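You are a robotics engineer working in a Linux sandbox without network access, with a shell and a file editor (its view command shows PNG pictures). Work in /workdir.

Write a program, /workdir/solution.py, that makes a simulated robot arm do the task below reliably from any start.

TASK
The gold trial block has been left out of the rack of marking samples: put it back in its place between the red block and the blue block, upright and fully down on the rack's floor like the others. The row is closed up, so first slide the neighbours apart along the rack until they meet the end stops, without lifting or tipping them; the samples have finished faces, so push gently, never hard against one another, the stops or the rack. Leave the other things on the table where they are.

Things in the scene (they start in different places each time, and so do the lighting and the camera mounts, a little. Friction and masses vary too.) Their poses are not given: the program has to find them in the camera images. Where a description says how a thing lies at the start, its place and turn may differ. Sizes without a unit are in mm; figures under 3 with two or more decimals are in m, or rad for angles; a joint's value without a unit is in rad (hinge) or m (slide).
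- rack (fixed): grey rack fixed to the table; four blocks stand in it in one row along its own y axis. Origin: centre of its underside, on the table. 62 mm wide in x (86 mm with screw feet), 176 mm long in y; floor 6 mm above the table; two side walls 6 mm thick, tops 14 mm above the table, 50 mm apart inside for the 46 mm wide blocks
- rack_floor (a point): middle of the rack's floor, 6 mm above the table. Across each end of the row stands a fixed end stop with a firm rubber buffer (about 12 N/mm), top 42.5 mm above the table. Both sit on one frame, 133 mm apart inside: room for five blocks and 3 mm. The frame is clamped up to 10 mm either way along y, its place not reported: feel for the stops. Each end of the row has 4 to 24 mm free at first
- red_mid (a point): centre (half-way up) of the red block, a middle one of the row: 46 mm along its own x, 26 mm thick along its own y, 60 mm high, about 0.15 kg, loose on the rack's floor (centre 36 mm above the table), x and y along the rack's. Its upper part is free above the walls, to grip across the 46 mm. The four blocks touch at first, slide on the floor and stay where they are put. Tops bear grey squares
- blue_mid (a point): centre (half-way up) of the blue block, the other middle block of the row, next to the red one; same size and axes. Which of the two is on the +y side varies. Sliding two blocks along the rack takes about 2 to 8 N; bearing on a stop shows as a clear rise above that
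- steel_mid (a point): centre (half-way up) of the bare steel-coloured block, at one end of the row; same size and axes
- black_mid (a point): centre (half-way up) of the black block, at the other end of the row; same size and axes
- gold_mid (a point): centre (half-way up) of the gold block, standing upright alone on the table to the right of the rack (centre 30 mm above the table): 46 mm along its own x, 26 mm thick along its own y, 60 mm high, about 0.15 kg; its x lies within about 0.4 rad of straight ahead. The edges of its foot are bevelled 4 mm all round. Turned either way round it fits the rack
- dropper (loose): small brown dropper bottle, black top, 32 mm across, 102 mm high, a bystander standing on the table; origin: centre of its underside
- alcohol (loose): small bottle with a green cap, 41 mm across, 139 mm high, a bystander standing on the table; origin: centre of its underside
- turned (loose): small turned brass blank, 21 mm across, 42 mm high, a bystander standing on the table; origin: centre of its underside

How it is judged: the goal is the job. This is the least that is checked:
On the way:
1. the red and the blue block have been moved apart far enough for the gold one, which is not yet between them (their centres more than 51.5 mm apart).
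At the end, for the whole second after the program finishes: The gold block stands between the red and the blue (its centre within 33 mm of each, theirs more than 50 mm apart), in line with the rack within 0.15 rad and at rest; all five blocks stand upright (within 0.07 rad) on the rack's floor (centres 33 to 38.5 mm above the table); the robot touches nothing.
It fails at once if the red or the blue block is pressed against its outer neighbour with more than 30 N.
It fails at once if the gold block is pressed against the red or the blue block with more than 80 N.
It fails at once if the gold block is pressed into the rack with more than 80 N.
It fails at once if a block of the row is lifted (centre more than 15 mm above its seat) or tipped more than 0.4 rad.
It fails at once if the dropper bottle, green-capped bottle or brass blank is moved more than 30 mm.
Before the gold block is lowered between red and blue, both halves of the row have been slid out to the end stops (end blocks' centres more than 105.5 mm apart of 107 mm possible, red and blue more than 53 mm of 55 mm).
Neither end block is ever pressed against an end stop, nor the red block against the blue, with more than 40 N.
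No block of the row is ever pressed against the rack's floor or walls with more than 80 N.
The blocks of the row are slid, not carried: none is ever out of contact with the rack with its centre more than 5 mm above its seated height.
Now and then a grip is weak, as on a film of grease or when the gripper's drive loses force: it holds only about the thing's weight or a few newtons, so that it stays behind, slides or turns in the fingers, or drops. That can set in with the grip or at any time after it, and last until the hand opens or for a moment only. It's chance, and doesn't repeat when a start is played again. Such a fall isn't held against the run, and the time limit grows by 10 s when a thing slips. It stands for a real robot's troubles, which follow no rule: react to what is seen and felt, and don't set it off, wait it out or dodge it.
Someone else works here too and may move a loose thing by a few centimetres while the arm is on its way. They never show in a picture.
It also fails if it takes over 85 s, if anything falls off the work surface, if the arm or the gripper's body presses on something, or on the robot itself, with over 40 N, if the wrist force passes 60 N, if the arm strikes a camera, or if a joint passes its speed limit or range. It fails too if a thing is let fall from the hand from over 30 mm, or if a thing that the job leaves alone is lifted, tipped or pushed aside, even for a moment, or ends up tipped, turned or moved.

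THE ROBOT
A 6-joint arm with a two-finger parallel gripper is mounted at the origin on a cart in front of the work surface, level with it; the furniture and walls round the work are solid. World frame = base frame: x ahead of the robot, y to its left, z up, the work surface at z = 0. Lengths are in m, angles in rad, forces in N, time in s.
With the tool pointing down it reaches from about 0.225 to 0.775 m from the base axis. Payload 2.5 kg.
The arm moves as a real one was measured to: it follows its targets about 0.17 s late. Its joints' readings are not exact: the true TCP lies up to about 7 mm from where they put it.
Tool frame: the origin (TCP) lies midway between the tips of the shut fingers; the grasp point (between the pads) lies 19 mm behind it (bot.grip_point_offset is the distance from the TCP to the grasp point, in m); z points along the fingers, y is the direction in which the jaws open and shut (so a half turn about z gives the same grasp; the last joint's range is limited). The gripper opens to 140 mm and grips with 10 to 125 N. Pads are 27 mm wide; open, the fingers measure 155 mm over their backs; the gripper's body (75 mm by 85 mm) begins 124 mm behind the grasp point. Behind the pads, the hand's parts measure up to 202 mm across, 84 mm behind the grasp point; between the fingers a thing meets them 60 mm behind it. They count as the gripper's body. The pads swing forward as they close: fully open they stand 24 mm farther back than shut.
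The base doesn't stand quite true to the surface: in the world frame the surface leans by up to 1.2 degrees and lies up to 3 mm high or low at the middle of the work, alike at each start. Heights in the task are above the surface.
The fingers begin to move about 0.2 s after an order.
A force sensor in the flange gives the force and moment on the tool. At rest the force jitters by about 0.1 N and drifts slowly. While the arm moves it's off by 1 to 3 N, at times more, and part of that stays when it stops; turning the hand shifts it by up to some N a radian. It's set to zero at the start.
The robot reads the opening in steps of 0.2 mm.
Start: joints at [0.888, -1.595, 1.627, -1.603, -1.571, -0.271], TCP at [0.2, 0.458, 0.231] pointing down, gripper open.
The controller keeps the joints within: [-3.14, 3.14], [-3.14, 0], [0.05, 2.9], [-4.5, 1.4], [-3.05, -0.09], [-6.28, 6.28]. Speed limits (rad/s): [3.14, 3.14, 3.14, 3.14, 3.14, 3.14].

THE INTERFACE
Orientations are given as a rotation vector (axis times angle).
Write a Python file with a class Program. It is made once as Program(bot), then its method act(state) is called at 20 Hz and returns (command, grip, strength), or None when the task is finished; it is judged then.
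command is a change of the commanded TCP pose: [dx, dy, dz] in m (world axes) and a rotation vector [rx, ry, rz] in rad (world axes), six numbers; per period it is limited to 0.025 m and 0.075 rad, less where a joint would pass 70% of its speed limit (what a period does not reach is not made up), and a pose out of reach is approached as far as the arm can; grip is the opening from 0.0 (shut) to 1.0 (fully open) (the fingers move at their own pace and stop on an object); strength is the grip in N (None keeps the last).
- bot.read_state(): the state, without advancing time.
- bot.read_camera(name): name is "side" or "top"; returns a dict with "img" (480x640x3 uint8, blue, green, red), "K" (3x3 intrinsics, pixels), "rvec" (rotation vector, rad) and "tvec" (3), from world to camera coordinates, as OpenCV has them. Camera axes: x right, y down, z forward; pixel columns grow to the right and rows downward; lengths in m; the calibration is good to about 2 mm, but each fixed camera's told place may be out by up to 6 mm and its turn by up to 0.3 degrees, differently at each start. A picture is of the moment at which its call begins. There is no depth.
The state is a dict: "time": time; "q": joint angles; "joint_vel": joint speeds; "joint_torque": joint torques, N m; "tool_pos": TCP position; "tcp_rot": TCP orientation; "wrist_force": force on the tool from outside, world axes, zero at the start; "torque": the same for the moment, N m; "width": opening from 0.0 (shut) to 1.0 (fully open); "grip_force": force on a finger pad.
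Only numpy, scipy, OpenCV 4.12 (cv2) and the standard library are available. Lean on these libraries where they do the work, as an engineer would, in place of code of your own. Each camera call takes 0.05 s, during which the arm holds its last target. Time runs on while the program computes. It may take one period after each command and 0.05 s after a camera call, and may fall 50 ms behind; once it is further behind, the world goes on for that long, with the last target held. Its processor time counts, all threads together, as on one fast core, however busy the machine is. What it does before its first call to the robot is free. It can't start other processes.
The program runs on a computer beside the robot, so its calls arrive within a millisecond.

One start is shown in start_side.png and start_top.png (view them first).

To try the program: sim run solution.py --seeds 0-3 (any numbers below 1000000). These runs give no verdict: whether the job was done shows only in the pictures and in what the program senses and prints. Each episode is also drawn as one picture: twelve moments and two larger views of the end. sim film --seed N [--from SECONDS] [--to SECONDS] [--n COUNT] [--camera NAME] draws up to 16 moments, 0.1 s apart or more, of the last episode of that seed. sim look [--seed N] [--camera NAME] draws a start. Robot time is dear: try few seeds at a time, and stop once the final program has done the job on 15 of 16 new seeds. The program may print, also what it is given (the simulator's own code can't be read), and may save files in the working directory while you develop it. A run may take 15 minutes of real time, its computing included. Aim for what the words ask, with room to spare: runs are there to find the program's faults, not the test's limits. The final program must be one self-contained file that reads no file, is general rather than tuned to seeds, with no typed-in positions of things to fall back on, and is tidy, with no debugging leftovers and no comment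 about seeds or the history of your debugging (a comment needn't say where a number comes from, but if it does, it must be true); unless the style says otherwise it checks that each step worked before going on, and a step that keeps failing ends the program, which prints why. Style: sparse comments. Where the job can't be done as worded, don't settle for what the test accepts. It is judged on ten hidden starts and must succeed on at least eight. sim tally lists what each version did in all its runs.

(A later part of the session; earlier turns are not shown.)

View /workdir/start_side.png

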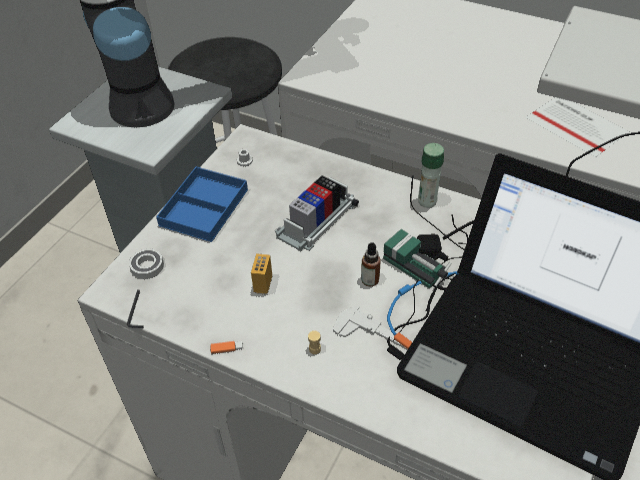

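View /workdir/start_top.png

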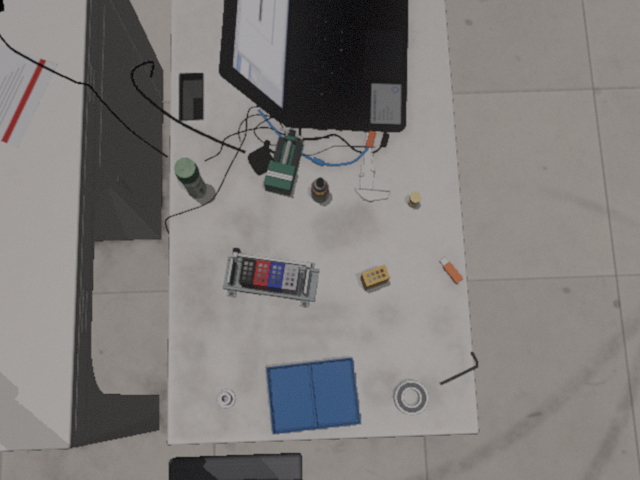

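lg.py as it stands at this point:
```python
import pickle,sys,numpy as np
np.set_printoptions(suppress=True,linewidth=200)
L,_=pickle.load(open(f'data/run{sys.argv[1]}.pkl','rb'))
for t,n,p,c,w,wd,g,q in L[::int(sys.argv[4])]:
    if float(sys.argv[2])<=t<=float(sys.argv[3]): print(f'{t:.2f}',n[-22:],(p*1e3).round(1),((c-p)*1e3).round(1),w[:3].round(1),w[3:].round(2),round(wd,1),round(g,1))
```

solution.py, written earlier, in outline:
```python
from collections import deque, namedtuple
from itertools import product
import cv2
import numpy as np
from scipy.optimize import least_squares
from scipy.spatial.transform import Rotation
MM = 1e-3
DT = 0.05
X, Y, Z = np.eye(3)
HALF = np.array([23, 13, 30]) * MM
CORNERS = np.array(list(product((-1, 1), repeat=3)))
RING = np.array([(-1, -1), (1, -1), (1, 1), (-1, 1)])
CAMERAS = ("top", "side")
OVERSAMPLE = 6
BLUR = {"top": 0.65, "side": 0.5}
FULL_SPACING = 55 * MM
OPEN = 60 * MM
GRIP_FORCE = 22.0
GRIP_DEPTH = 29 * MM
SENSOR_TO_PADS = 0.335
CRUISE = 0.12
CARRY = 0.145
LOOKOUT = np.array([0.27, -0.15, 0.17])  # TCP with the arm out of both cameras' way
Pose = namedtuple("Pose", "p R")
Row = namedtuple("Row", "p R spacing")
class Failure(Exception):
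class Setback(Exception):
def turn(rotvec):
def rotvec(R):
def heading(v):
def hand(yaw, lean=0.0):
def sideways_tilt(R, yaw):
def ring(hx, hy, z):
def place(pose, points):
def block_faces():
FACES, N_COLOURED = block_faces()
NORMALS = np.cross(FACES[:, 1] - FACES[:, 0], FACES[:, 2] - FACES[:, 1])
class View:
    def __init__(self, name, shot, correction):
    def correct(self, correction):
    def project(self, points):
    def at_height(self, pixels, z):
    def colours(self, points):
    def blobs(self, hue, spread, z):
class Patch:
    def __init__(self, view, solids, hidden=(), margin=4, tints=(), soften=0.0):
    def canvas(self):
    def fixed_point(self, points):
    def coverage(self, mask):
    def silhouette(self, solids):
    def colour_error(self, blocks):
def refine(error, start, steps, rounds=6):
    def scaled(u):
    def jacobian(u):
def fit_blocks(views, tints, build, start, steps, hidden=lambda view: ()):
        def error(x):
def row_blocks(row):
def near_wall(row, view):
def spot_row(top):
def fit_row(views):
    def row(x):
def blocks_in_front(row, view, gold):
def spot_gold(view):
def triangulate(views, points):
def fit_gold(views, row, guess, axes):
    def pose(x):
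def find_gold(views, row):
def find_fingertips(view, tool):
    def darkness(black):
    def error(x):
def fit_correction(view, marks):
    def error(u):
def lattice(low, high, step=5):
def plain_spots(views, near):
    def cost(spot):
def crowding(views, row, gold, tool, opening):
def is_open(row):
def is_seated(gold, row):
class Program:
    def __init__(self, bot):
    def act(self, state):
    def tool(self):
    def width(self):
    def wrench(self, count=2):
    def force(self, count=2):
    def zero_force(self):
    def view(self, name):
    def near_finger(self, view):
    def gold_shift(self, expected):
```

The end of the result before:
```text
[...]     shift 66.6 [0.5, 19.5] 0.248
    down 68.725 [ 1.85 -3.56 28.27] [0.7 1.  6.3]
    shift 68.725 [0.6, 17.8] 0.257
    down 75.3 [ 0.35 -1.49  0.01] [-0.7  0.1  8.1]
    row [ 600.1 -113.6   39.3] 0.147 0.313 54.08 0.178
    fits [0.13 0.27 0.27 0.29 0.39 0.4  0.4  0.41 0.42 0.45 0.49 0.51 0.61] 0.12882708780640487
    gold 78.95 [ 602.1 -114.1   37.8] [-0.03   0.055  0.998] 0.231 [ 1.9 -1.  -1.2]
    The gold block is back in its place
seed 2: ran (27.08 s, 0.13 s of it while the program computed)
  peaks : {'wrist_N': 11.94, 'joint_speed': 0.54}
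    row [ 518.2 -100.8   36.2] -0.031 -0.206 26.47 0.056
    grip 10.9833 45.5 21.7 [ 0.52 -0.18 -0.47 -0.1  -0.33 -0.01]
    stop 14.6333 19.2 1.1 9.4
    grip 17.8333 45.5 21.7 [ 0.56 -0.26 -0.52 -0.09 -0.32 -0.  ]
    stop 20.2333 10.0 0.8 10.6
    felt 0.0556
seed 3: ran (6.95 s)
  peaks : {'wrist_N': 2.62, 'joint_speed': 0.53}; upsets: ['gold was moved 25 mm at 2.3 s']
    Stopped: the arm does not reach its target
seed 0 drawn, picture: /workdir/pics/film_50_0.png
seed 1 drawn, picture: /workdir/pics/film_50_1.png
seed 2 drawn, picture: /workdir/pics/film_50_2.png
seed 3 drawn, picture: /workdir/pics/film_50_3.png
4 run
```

```bash
cd /workdir; grep -n "tips\|^seed.*ran" o.txt; python3 lg.py 0 1.8 5 3; python3 lg.py 1 42.5 49 3; python3 lg.py 1 60.5 76 4; python3 - <<'E'
import pickle,cv2,numpy as np
from solution import *
L,S=pickle.load(open('data/run1.pkl','rb'));r=[]
for n,sh,c,st in S:
    if st['time']>50 and st['tool_pos'][0]<.3:
        u,v=View(n,sh,c).project(np.array([.601,-.113,.04])).astype(int);r.append(cv2.resize(sh['img'][v-45:v+45,u-45:u+45],None,fx=5,fy=5,interpolation=2))
L,S=pickle.load(open('data/run2.pkl','rb'))
for n,sh,c,st in S[-4:]:
        u,v=View(n,sh,c).project(st['tool_pos']).astype(int);r.append(cv2.resize(sh['img'][v-45:v+45,u-45:u+45],None,fx=5,fy=5,interpolation=2))
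cv2.imwrite('a.png',np.vstack([np.hstack(r[:4]),np.hstack(r[4:])]))
E
```

View /workdir/a.png

```text
1:seed 0: ran (6.9 s)
6:seed 1: ran (81.84 s, 2.54 s of it while the program computed)
9:    tips top [-4.25  4.51] 0.083
10:    tips side [-0.01  2.21] 0.075
11:    tips top [-3.52  3.65] 0.085
18:    tips top [-0.94  1.06] 0.094
19:    tips side [-0.13  0.11] 0.075
20:    tips top [0.11 0.21] 0.105
46:seed 2: ran (27.08 s, 0.13 s of it while the program computed)
49:    tips top [-1.24 -0.96] 0.079
50:    tips side [1.37 0.42] 0.074
51:    tips top [-0.76 -1.72] 0.073
58:    tips top [ 1.36 -9.7 ] 0.421
59:    tips top [ 1.91 -9.21] 0.415
60:    tips top [ 8.07 11.82] 0.339
61:    Stopped: the cameras do not show the fingertips clearly
63:seed 3: ran (6.95 s)
1.90 calibrate/move [509.4 -83.9 231.1] [ 31.3 -55.6  -5.4] [-1.5 -1.3  0.1] [-0.25 -0.02  0.  ] 0.0 0.0
2.05 calibrate/move [514.5 -93.7 227.3] [ 26.2 -45.8 -24.9] [-1.9 -1.4  1. ] [-0.17  0.05  0.01] 0.0 0.0
2.20 calibrate/move [515.5 -95.6 209.5] [ 25.2 -43.8 -39.4] [-3.5 -0.9  0.7] [ 0.06  0.07 -0.01] 0.0 0.0
2.35 calibrate/move [515.7 -95.9 180.1] [ 25.  -43.5 -40.6] [-2.4 -0.5 -0.9] [ 0.41  0.07 -0.  ] 0.0 0.0
2.50 calibrate/move [515.7 -95.7 149.4] [ 25.  -43.7 -28. ] [-2.9 -0.1 -2.6] [ 0.81  0.04 -0.02] 0.0 0.0
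2.65 calibrate/move/settle [515.3 -95.2 127.8] [ 25.3 -44.3  -7.8] [-2.2 -0.  -4.2] [ 1.12  0.05 -0.02] 0.0 0.0
2.80 calibrate/move/settle [515.4 -95.  121.2] [ 25.3 -44.4  -1.2] [-2.2 -0.8 -3.3] [ 1.03  0.04 -0.01] 0.0 0.0
2.95 calibrate/move/settle [515.5 -95.2 120.2] [ 25.2 -44.3  -0.2] [-2.5 -1.  -2.8] [ 0.99  0.07 -0.01] 0.0 0.0
3.10 calibrate/move/settle [515.5 -95.2 120. ] [ 25.2 -44.2  -0. ] [-2.3 -0.8 -2.8] [ 1.    0.06 -0.01] 0.0 0.0
3.25 calibrate/move/settle [515.5 -95.2 120. ] [ 25.2 -44.2  -0. ] [-2.2 -1.2 -2.7] [ 1.02  0.04 -0.  ] 0.0 0.0
3.40 calibrate/move/settle [515.5 -95.2 120. ] [ 25.2 -44.2  -0. ] [-2.3 -1.1 -2.8] [ 0.99  0.04 -0.02] 0.0 0.0
3.55 calibrate/move/settle [515.5 -95.3 120. ] [ 25.2 -44.2  -0. ] [-2.2 -1.2 -2.6] [ 0.99  0.05 -0.02] 0.0 0.0
3.70 calibrate/move/settle [517.7 -98.6 120. ] [ 22.9 -40.8   0. ] [-3.6  0.6 -2.8] [ 1.22  0.16 -0.08] 0.0 0.0
3.85 calibrate/move/settle [ 525.6 -112.9  120. ] [ 15.1 -26.5  -0. ] [-2.3 -1.7 -2.9] [0.92 0.01 0.01] 0.0 0.0
4.00 calibrate/move/settle [ 527.5 -116.3  120. ] [ 13.2 -23.1   0. ] [-3.2 -0.6 -3.1] [ 0.99  0.05 -0.02] 0.0 0.0
4.15 calibrate/move/settle [ 527.8 -116.9  120. ] [ 12.9 -22.6   0. ] [-3.1 -0.4 -2.9] [ 1.    0.05 -0.02] 0.0 0.0
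4.30 calibrate/move/settle [ 527.9 -117.   120. ] [ 12.8 -22.5  -0. ] [-2.7 -0.6 -2.9] [ 1.02  0.05 -0.02] 0.0 0.0
4.45 calibrate/move/settle [ 527.9 -117.   120. ] [ 12.8 -22.5   0. ] [-2.7 -0.5 -3. ] [ 1.01  0.06 -0.01] 0.0 0.0
4.60 calibrate/move/settle [ 527.9 -117.   120. ] [ 12.8 -22.4  -0. ] [-2.6 -0.5 -3.1] [ 1.    0.05 -0.02] 0.0 0.0
4.75 calibrate/move/settle [ 533.7 -126.5  120.2] [  7.  -12.9  -0.2] [-2.3 -2.5 -2.4] [ 0.89 -0.02  0.03] 0.0 0.0
4.90 calibrate/move/settle [ 539.  -136.4  120. ] [ 1.7 -3.   0. ] [-2.3 -1.2 -3.1] [ 0.97  0.03 -0.  ] 0.0 0.0
42.62 _gap/lower_until_borne [ 602.7 -113.1  110.5] [ 0.1 -0.  -4.1] [-0.   0.2  0.3] [ 0.01 -0.01  0.  ] 45.1 21.8
42.77 _gap/lower_until_borne [ 602.7 -113.1  107.6] [ 0.1 -0.  -5.7] [-0.2 -0.3 -0.4] [ 0.01  0.01 -0.  ] 45.1 21.8
42.92 _gap/lower_until_borne [ 602.6 -113.1  103.5] [ 0.1 -0.  -2.5] [-0.1 -0.3 -0.2] [ 0.01 -0.    0.01] 45.1 21.8
43.08 _gap/lower_until_borne [ 602.6 -113.1  101.4] [ 0.1 -0.1 -1.3] [-0.1 -0.2 -0.1] [ 0.  0. -0.] 45.1 21.8
43.23 _gap/lower_until_borne [ 602.6 -113.1  100.3] [ 0.1 -0.  -1.1] [-0.7  0.5 -0.2] [ 0.   -0.01  0.02] 45.1 21.8
43.38 _gap/lower_until_borne [ 602.6 -113.1   99.4] [ 0.1 -0.  -1.1] [-0.1 -0.2  0.1] [ 0.01 -0.01 -0.01] 45.1 21.8
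43.52 _gap/lower_until_borne [ 602.6 -113.1   98.5] [ 0.1 -0.  -1.1] [ 0.2  0.  -0.1] [0.   0.01 0.  ] 45.1 21.8
43.67 _gap/lower_until_borne [ 602.6 -113.1   97.6] [ 0.1 -0.  -1.1] [-0.2 -0.  -0. ] [-0.01  0.01  0.01] 45.1 21.8
43.83 _gap/lower_until_borne [ 602.6 -113.1   96.7] [ 0.1 -0.  -1.1] [ 0.4 -0.2 -0.1] [ 0.    0.   -0.01] 45.1 21.8
43.98 _gap/lower_until_borne [ 602.7 -113.1   95.6] [ 0.   0.  -4.5] [ 0.2 -0.7  1.4] [-0.14 -0.04  0.01] 45.1 21.9
44.12 _gap/lower_until_borne [ 602.7 -113.1   92.4] [ 0.1  0.  -5.8] [ 0.2 -0.3  0.2] [-0.11 -0.04 -0.  ] 45.1 21.9
44.27 _gap/lower_until_borne [ 602.6 -113.2   88.1] [ 0.1  0.  -6. ] [-0.2 -0.3 -0.3] [-0.17 -0.04 -0.01] 45.1 21.9
44.42 _gap/lower_until_borne [ 602.6 -113.2   83.6] [ 0.1 -0.2 -6. ] [-0.3 -0.5  0.3] [-0.16 -0.04  0.01] 45.1 21.9
44.58 _gap/lower_until_borne [ 602.7 -113.3   79.1] [ 0.2 -0.4 -6. ] [ 0.2 -0.5 -0.5] [-0.01 -0.    0.  ] 45.1 21.9
44.73 _gap/lower_until_borne [ 602.7 -113.6   74.6] [ 0.2 -0.4 -4.8] [-0.1 -0.  -0.4] [-0.01  0.   -0.  ] 45.1 21.9
44.88 _gap/lower_until_borne [ 602.7 -113.8   70.8] [ 0.2 -0.2 -1.9] [ 0.  -0.5 -0.3] [ 0. -0. -0.] 45.1 21.9
45.02 _gap/lower_until_borne [ 602.8 -114.    69.2] [ 0.1 -0.1 -1.2] [ 0.1 -0.   0.1] [ 0.  0. -0.] 45.1 21.9
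45.17 _gap/lower_until_borne [ 602.8 -114.    68.2] [ 0.1 -0.  -1.1] [-0.4 -0.1  0.4] [0.01 0.01 0.01] 45.1 21.9
45.33 _gap/lower_until_borne [ 602.8 -114.    67.3] [ 0.1 -0.1 -1.1] [ 0.  -0.  -0.1] [ 0.01 -0.01  0.01] 45.1 21.9
45.48 _gap/lower_until_borne [ 602.8 -114.    66.4] [ 0.1 -0.  -1.1] [0.1 0.3 0.2] [0.   0.01 0.  ] 45.1 21.9
45.62 _gap/lower_until_borne [ 602.8 -114.    65.5] [ 0.1 -0.  -2.3] [-0.2 -0.4 -0.1] [0. 0. 0.] 45.1 21.9
45.77 _gap/lower_until_borne [ 602.9 -114.    63.9] [ 0.1 -0.  -5.2] [ 0.  -0.   0.3] [ 0.   -0.   -0.01] 45.1 21.9
45.92 _gap/lower_until_borne [ 602.8 -114.    60.1] [ 0.1 -0.  -5.9] [0.1 0.1 0. ] [ 0. -0. -0.] 45.1 21.9
46.08 _gap/lower_until_borne [ 602.8 -114.    55.7] [ 0.1 -0.1 -6. ] [-0.2  0.1 -0.3] [-0.01 -0.   -0.  ] 45.1 21.9
46.23 _gap/lower_until_borne [ 602.8 -114.    51.2] [ 0.1 -0.  -4.8] [0.  0.1 0.1] [ 0.   -0.   -0.01] 45.1 21.9
46.38 _gap/lower_until_borne [ 602.8 -114.    47.4] [ 0.2 -0.1 -1.9] [-0.1 -0.2 -0.3] [0. 0. 0.] 45.1 21.9
46.52 _gap/lower_until_borne [ 602.8 -114.    45.8] [ 0.1 -0.1 -1.2] [-0.4 -0.1  0.2] [ 0. -0. -0.] 45.1 21.9
46.67 _gap/lower_until_borne [ 602.8 -114.    44.8] [ 0.1 -0.  -1.1] [-0.1 -0.1  0.2] [ 0.01 -0.    0.01] 45.1 21.9
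46.83 _gap/lower_until_borne [ 602.8 -114.    43.8] [ 0.1 -0.1 -1.1] [0.  0.2 0.1] [ 0.01 -0.01 -0.  ] 45.1 21.9
46.98 _gap/lower_until_borne [ 602.8 -114.    43. ] [ 0.1 -0.  -1.1] [ 0.2 -0.   0.4] [0.01 0.   0.  ] 45.1 21.9
47.12 _gap/lower_until_borne [ 602.8 -114.    42.1] [ 0.1 -0.  -1.1] [-0.2 -0.1 -0. ] [ 0. -0. -0.] 45.1 21.9
47.27 _gap/lower_until_borne [ 602.8 -114.    41.2] [ 0.1 -0.  -1.1] [-0.2 -0.   0. ] [-0.   -0.01  0.  ] 45.1 21.9
47.42 _gap/lower_until_borne [ 602.8 -114.    40.3] [ 0.1 -0.  -1.1] [-0.4 -0.3  0.2] [ 0.01 -0.01 -0.01] 45.1 21.9
47.58 _gap/lower_until_borne [ 603.1 -114.1   40. ] [-0.3  0.1 -1. ] [-2.4  0.4 10.1] [0.27 0.7  0.01] 45.1 22.9
47.73 _gap/lower_until_borne [ 603.3 -114.2   39.9] [-0.6  0.3 -0.5] [-2.7  0.5 12.2] [0.31 0.79 0.01] 45.1 23.1
47.88 _gap/lower_until_borne [ 603.2 -114.1   40. ] [-0.6  0.2 -0.2] [0.3 0.1 6.9] [ 0.01 -0.2  -0.  ] 45.1 22.6
48.02 _gap/lower_until_borne [ 603.  -114.1   40. ] [-0.3  0.2 -0.6] [ 0.8 -0.3  4.4] [-0.09 -0.37 -0.  ] 45.1 22.3
48.17 _gap/lower_until_borne [ 603.  -114.1   40. ] [-0.3  0.2 -0.9] [-0.   0.   6.9] [0.04 0.02 0.  ] 45.1 22.6
48.33 rt/release/set_fingers [ 603.1 -114.1   40. ] [-0.4  0.2 -0.6] [-1.5  0.4 10.4] [0.22 0.59 0.  ] 45.1 22.9
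48.48 rt/release/set_fingers [ 603.1 -114.1   40. ] [-0.4  0.2 -0.6] [-1.2  0.3  9.1] [0.16 0.39 0.01] 45.1 22.8
48.62 rt/release/set_fingers [ 602.8 -113.9   39.6] [-0.1  0.  -0.3] [-0.6  0.2  1. ] [ 0.03  0.1  -0.  ] 46.7 0.1
48.77 rt/release/set_fingers [ 602.7 -113.9   39.3] [0. 0. 0.] [-0.1  0.1  1.6] [-0.    0.02  0.  ] 51.6 0.0
48.92 insert/release [ 602.7 -113.9   39.3] [0. 0. 0.] [-0.2  0.2  1.4] [0.01 0.02 0.  ] 56.6 0.0
60.62 to_gap/zero_force/wait [ 602.8 -113.1  111.2] [-0.1  0.1 -0.1] [-0.1 -0.4 -2. ] [-0.01 -0.02  0.  ] 45.3 22.0
60.83 _gap/lower_until_borne [ 602.9 -113.1  110.4] [-0.2  0.1 -5.3] [-0.3  0.1  0.4] [-0.  0. -0.] 45.3 22.0
61.02 _gap/lower_until_borne [ 602.8 -113.1  105.3] [-0.1  0.1 -3.8] [0.1 0.1 0.2] [ 0.01 -0.01 -0.  ] 45.3 22.0
61.23 _gap/lower_until_borne [ 602.8 -113.1  101.9] [-0.1  0.  -1.6] [-0.1  0.3  0.2] [-0.    0.01 -0.01] 45.3 22.0
61.42 _gap/lower_until_borne [ 602.8 -113.1  100.5] [-0.1  0.  -1.4] [0.  0.2 0.3] [ 0.01  0.01 -0.01] 45.3 22.0
61.62 _gap/lower_until_borne [ 602.8 -113.1   99.3] [-0.1  0.  -1.4] [0.2 0.2 0.4] [ 0.   -0.01 -0.02] 45.3 22.0
61.83 _gap/lower_until_borne [ 602.8 -113.1   98.1] [-0.1  0.  -1.4] [0.  0.2 0.2] [ 0.01 -0.   -0.01] 45.3 22.0
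62.02 _gap/lower_until_borne [ 602.8 -113.1   96.9] [-0.1  0.  -2.6] [ 0.3 -0.   0.5] [-0.01 -0.01 -0.01] 45.3 22.0
62.23 _gap/lower_until_borne [ 603.2 -113.6   94.8] [-0.5  0.3 -4.7] [-1.3 -2.6 12.9] [-0.86  0.71  0.05] 45.3 22.9
62.42 _gap/lower_until_borne [ 602.9 -113.7   90.6] [-0.1 -0.2 -5. ] [ 0.7 -1.5  0.5] [-0.58 -0.13  0.02] 45.3 22.1
62.62 _gap/lower_until_borne [ 603.  -114.1   85.8] [-0.  -0.3 -6.3] [-0.  -0.5  0.2] [-0.28 -0.08  0.01] 45.3 22.1
62.83 _gap/lower_until_borne [ 603.1 -114.5   79.8] [-0.  -0.4 -6.3] [ 0.   0.2 -0.1] [-0.    0.   -0.01] 45.3 22.1
63.02 _gap/lower_until_borne [ 603.2 -114.9   73.9] [-0.  -0.3 -3.9] [0.3 0.  0.2] [ 0.01 -0.01 -0.02] 45.3 22.1
63.23 _gap/lower_until_borne [ 603.2 -115.1   70.3] [-0.1 -0.  -1.6] [0.1 0.3 0. ] [ 0.01  0.   -0.  ] 45.3 22.1
63.42 _gap/lower_until_borne [ 603.2 -115.2   68.9] [-0.1  0.  -1.4] [0.1 0.2 0.4] [ 0.01  0.   -0.01] 45.3 22.1
63.62 _gap/lower_until_borne [ 603.4 -115.2   67.9] [-0.3  0.  -1.5] [-0.2  1.   3.6] [ 0.22 -0.03  0.  ] 45.3 24.0
63.83 _gap/lower_until_borne [ 603.8 -115.1   67.4] [-0.7  0.1 -1.2] [0.7 2.2 8.3] [ 0.6  -0.31  0.04] 45.3 26.4
64.03 _gap/lower_until_borne [ 604.  -115.    67.3] [-0.7  0.2 -0.7] [0.9 2.2 8.5] [ 0.61 -0.33  0.05] 45.3 26.6
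64.22 _gap/lower_until_borne [ 603.9 -114.9   67.4] [-0.6  0.2 -0.7] [0.6 1.1 6.8] [ 0.46 -0.23  0.03] 45.3 25.8
64.42 _gap/lower_until_borne [ 603.9 -114.7   67.4] [-0.5  0.2 -0.9] [0.2 1.2 6.5] [ 0.36 -0.2   0.02] 45.3 25.4
64.75 rt/lower_into_gap/move [ 603.8 -114.6   67.6] [-0.4  0.   1.9] [0.2 0.6 4. ] [ 0.19 -0.08  0.  ] 45.3 24.3
64.95 rt/lower_into_gap/wait [ 603.5 -114.6   69.3] [-0.1  0.   0.3] [ 0.3 -0.1  0.1] [ 0.01 -0.01 -0.  ] 45.3 22.2
65.15 _gap/lower_until_borne [ 603.4 -114.4   69.7] [-0.3  1.1 -0.4] [ 0.4  0.2 -0. ] [-0.   -0.01 -0.01] 45.3 22.2
65.35 _gap/lower_until_borne [ 603.3 -113.9   69.5] [-0.1  0.  -1.4] [ 0.6 -1.7  0.3] [-0.66 -0.13  0.04] 45.3 22.1
65.55 _gap/lower_until_borne [ 603.4 -114.1   68.3] [-0.  -0.2 -1.5] [ 0.  -0.7  0.3] [-0.38 -0.08  0.03] 45.3 22.3
65.75 _gap/lower_until_borne [ 603.8 -114.4   67.5] [-0.4 -0.2 -1.5] [-0.   1.6  5.6] [ 0.38 -0.16  0.02] 45.3 25.1
65.95 _gap/lower_until_borne [ 604.2 -114.5   67.1] [-0.7  0.1 -1. ] [0.4 1.7 8.5] [ 0.59 -0.36  0.04] 45.3 26.5
66.15 _gap/lower_until_borne [ 604.3 -114.4   67.1] [-0.7  0.1 -0.7] [0.3 1.6 7.8] [ 0.55 -0.33  0.04] 45.3 26.3
66.35 _gap/lower_until_borne [ 604.2 -114.3   67.2] [-0.6  0.2 -0.8] [0.4 1.6 6.8] [ 0.44 -0.26  0.04] 45.3 25.7
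66.55 _gap/lower_until_borne [ 604.3 -114.2   67.2] [-0.6  0.1 -0.9] [0.3 1.1 6.6] [ 0.38 -0.25  0.03] 45.3 25.6
66.88 rt/lower_into_gap/move [ 604.2 -114.1   67.4] [-0.5  0.   1.9] [-0.1  0.7  4.1] [ 0.23 -0.12  0.02] 45.3 24.4
67.08 rt/lower_into_gap/wait [ 603.8 -114.1   69. ] [-0.1  0.1  0.3] [-0.  -0.   0.1] [-0.04 -0.02 -0.  ] 45.3 22.2
67.28 rt/lower_into_gap/move [ 603.8 -114.3   69.4] [ 0.3 -1.6 -0.1] [-0.1  0.2  0.1] [ 0.03  0.01 -0.01] 45.3 22.2
67.47 _gap/lower_until_borne [ 604.2 -115.8   69.4] [ 0.1 -0.7 -0.7] [ 0.2  0.2 -0. ] [-0.01 -0.    0.  ] 45.3 22.2
67.67 _gap/lower_until_borne [ 604.4 -116.5   68.8] [-0.1 -0.1 -1.3] [-0.1  0.6  0.1] [ 0.11  0.03 -0.  ] 45.3 22.2
67.88 _gap/lower_until_borne [ 604.6 -116.5   67.9] [-0.3  0.  -1.5] [-0.2  1.6  3.9] [ 0.38 -0.    0.01] 45.3 24.2
68.08 _gap/lower_until_borne [ 605.  -116.5   67.3] [-0.7  0.1 -1.2] [0.4 2.1 8.1] [ 0.63 -0.29  0.04] 45.3 26.3
68.28 _gap/lower_until_borne [ 605.1 -116.4   67.3] [-0.7  0.2 -0.8] [0.5 2.  8.3] [ 0.61 -0.37  0.03] 45.3 26.5
68.47 _gap/lower_until_borne [ 605.1 -116.2   67.4] [-0.6  0.2 -0.8] [0.8 1.3 6.7] [ 0.4  -0.29  0.02] 45.3 25.7
68.67 _gap/lower_until_borne [ 605.1 -116.1   67.4] [-0.6  0.2 -0.9] [0.5 1.2 6.3] [ 0.34 -0.24  0.02] 45.3 25.5
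69.00 rt/lower_into_gap/move [ 605.1 -116.    67.6] [-0.5  0.   1.9] [0.1 0.9 4.1] [ 0.18 -0.12  0.01] 45.3 24.4
69.20 rt/lower_into_gap/wait [ 604.7 -116.    69.2] [-0.1  0.   0.3] [-0.2  0.2  0.2] [ 0.    0.01 -0.01] 45.3 22.2
69.40 rt/lower_into_gap/move [ 604.6 -115.9   69.6] [-0.5  1.8 -0.1] [-0.2 -0.5  0.2] [-0.02 -0.01 -0.  ] 45.3 22.2
69.60 rt/lower_into_gap/move [ 604.2 -114.1   69.6] [-0.5  1.9 -0.1] [-0.3 -0.4 -0.1] [ 0.01 -0.   -0.01] 45.3 22.2
69.80 _gap/lower_until_borne [ 604.1 -113.2   69.7] [-0.2  0.4 -1.4] [ 1.  -4.2  0.9] [-1.47 -0.28  0.03] 45.3 22.2
70.00 _gap/lower_until_borne [ 604.1 -113.5   68.6] [-0.1 -0.2 -1.6] [ 0.7 -2.7  0.7] [-0.97 -0.22  0.04] 45.3 22.1
70.20 _gap/lower_until_borne [ 604.2 -113.9   67.4] [-0.1 -0.3 -1.5] [ 0.3 -0.8  0.6] [-0.35 -0.08  0.02] 45.3 22.2
70.40 _gap/lower_until_borne [ 604.3 -114.2   66.1] [-0.1 -0.  -2.6] [-0.2  0.   0.4] [0.06 0.   0.01] 45.3 22.3
70.60 _gap/lower_until_borne [ 604.3 -114.2   63.3] [-0.2 -0.  -5.9] [-0.   0.5  0.5] [0.16 0.   0.  ] 45.3 22.4
70.80 _gap/lower_until_borne [ 604.3 -114.2   57.8] [-0.2  0.  -6.4] [0.4 0.7 1.5] [ 0.13 -0.02  0.03] 45.3 22.6
71.00 _gap/lower_until_borne [ 604.4 -114.2   51.9] [-0.2  0.  -5.2] [0.2 0.3 1.7] [ 0.11 -0.03  0.04] 45.3 22.8
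71.20 _gap/lower_until_borne [ 604.3 -114.2   47.5] [-0.2  0.  -2. ] [-0.1  0.1  1.9] [0.1  0.06 0.04] 45.3 23.0
71.40 _gap/lower_until_borne [ 604.4 -114.2   45.9] [-0.2  0.1 -1.5] [-0.7  0.6  2.9] [0.13 0.25 0.05] 45.3 23.2
71.60 _gap/lower_until_borne [ 604.3 -114.2   44.8] [-0.3  0.1 -1.3] [-0.7  0.8  3.8] [0.12 0.34 0.04] 45.3 23.3
71.80 _gap/lower_until_borne [ 604.3 -114.2   44. ] [-0.3  0.1 -1.2] [-0.6  0.7  3.8] [0.09 0.38 0.03] 45.3 23.4
72.00 _gap/lower_until_borne [ 604.2 -114.2   43.2] [-0.3  0.1 -1.2] [-0.9  0.5  3.9] [0.02 0.41 0.05] 45.3 23.4
72.20 _gap/lower_until_borne [ 604.1 -114.3   42.5] [-0.3  0.1 -1.2] [-0.9  0.4  4.4] [0.03 0.4  0.04] 45.3 23.4
72.40 _gap/lower_until_borne [ 604.  -114.3   41.8] [-0.3  0.1 -1.2] [-1.3  0.1  4.1] [0.02 0.4  0.04] 45.3 23.4
72.60 _gap/lower_until_borne [ 603.9 -114.3   41.1] [-0.3  0.1 -1.1] [-0.9  0.4  4.9] [0.03 0.4  0.05] 45.3 23.4
72.80 _gap/lower_until_borne [ 603.8 -114.3   40.5] [-0.3  0.1 -1.1] [-1.   0.2  4.7] [0.03 0.38 0.04] 45.3 23.4
73.00 _gap/lower_until_borne [ 603.8 -114.3   39.9] [-0.3  0.1 -1.1] [-1.   0.2  4.8] [0.03 0.39 0.05] 45.3 23.5
73.20 _gap/lower_until_borne [ 603.7 -114.3   39.4] [-0.3  0.1 -1. ] [-0.9  0.4  4.6] [0.02 0.38 0.05] 45.3 23.5
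73.40 _gap/lower_until_borne [ 603.7 -114.4   39.1] [-0.5  0.2 -0.8] [-2.4  1.2 10. ] [0.32 0.88 0.05] 45.3 24.3
73.60 _gap/lower_until_borne [ 603.6 -114.4   39.2] [-0.6  0.2 -0.5] [-0.4  0.5  5.6] [0.09 0.11 0.04] 45.3 23.5
73.80 _gap/lower_until_borne [ 603.5 -114.4   39.2] [-0.5  0.2 -1.1] [0.9 0.  4.8] [-0.05 -0.1   0.05] 45.3 23.0
74.00 _gap/lower_until_borne [ 603.5 -114.4   39.1] [-0.6  0.3 -0.8] [-2.   0.6 10.7] [0.22 0.69 0.07] 45.3 23.9
74.20 _gap/lower_until_borne [ 603.5 -114.3   39.1] [-0.7  0.2 -0.6] [ 0.6 -0.   5.1] [-0.07 -0.23  0.04] 45.3 23.1
74.40 _gap/lower_until_borne [ 603.4 -114.3   39.1] [-0.5  0.2 -1.2] [ 0.4 -0.4  5.6] [-0.08 -0.15  0.05] 45.3 23.0
74.60 _gap/lower_until_borne [ 603.4 -114.4   39.1] [-0.7  0.3 -0.7] [-2.2  0.3 10.5] [0.19 0.69 0.07] 45.3 23.9
74.80 _gap/lower_until_borne [ 603.4 -114.4   39.1] [-0.6  0.3 -0.6] [ 1.2 -0.4  4.5] [-0.13 -0.38  0.05] 45.3 22.9
75.00 _gap/lower_until_borne [ 603.3 -114.4   39.1] [-0.5  0.2 -1.2] [ 0.7 -0.1  6.7] [-0.03 -0.07  0.06] 45.3 23.1
75.20 _gap/lower_until_borne [ 603.4 -114.4   39.1] [-0.7  0.3 -0.7] [-1.7  0.6 10.5] [0.17 0.62 0.08] 45.3 23.8
75.40 rt/release/set_fingers [ 603.3 -114.4   39.1] [-0.6  0.3 -0.6] [ 1.5 -0.2  4.2] [-0.16 -0.46  0.04] 45.3 22.8
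75.60 rt/release/set_fingers [ 603.  -114.2   38.9] [-0.3  0.2 -0.4] [0.5 0.1 2.1] [ 0.06 -0.01 -0.01] 46.9 0.1
75.80 insert/release [ 602.9 -114.2   38.8] [-0.2  0.1 -0.3] [0.  0.1 2.1] [ 0.01  0.   -0.01] 53.4 0.0
76.00 survey/rise/move [ 602.9 -114.2   38.8] [-0.2  0.1  1.3] [0.4 0.2 2.1] [ 0.01  0.01 -0.01] 60.0 0.0
```

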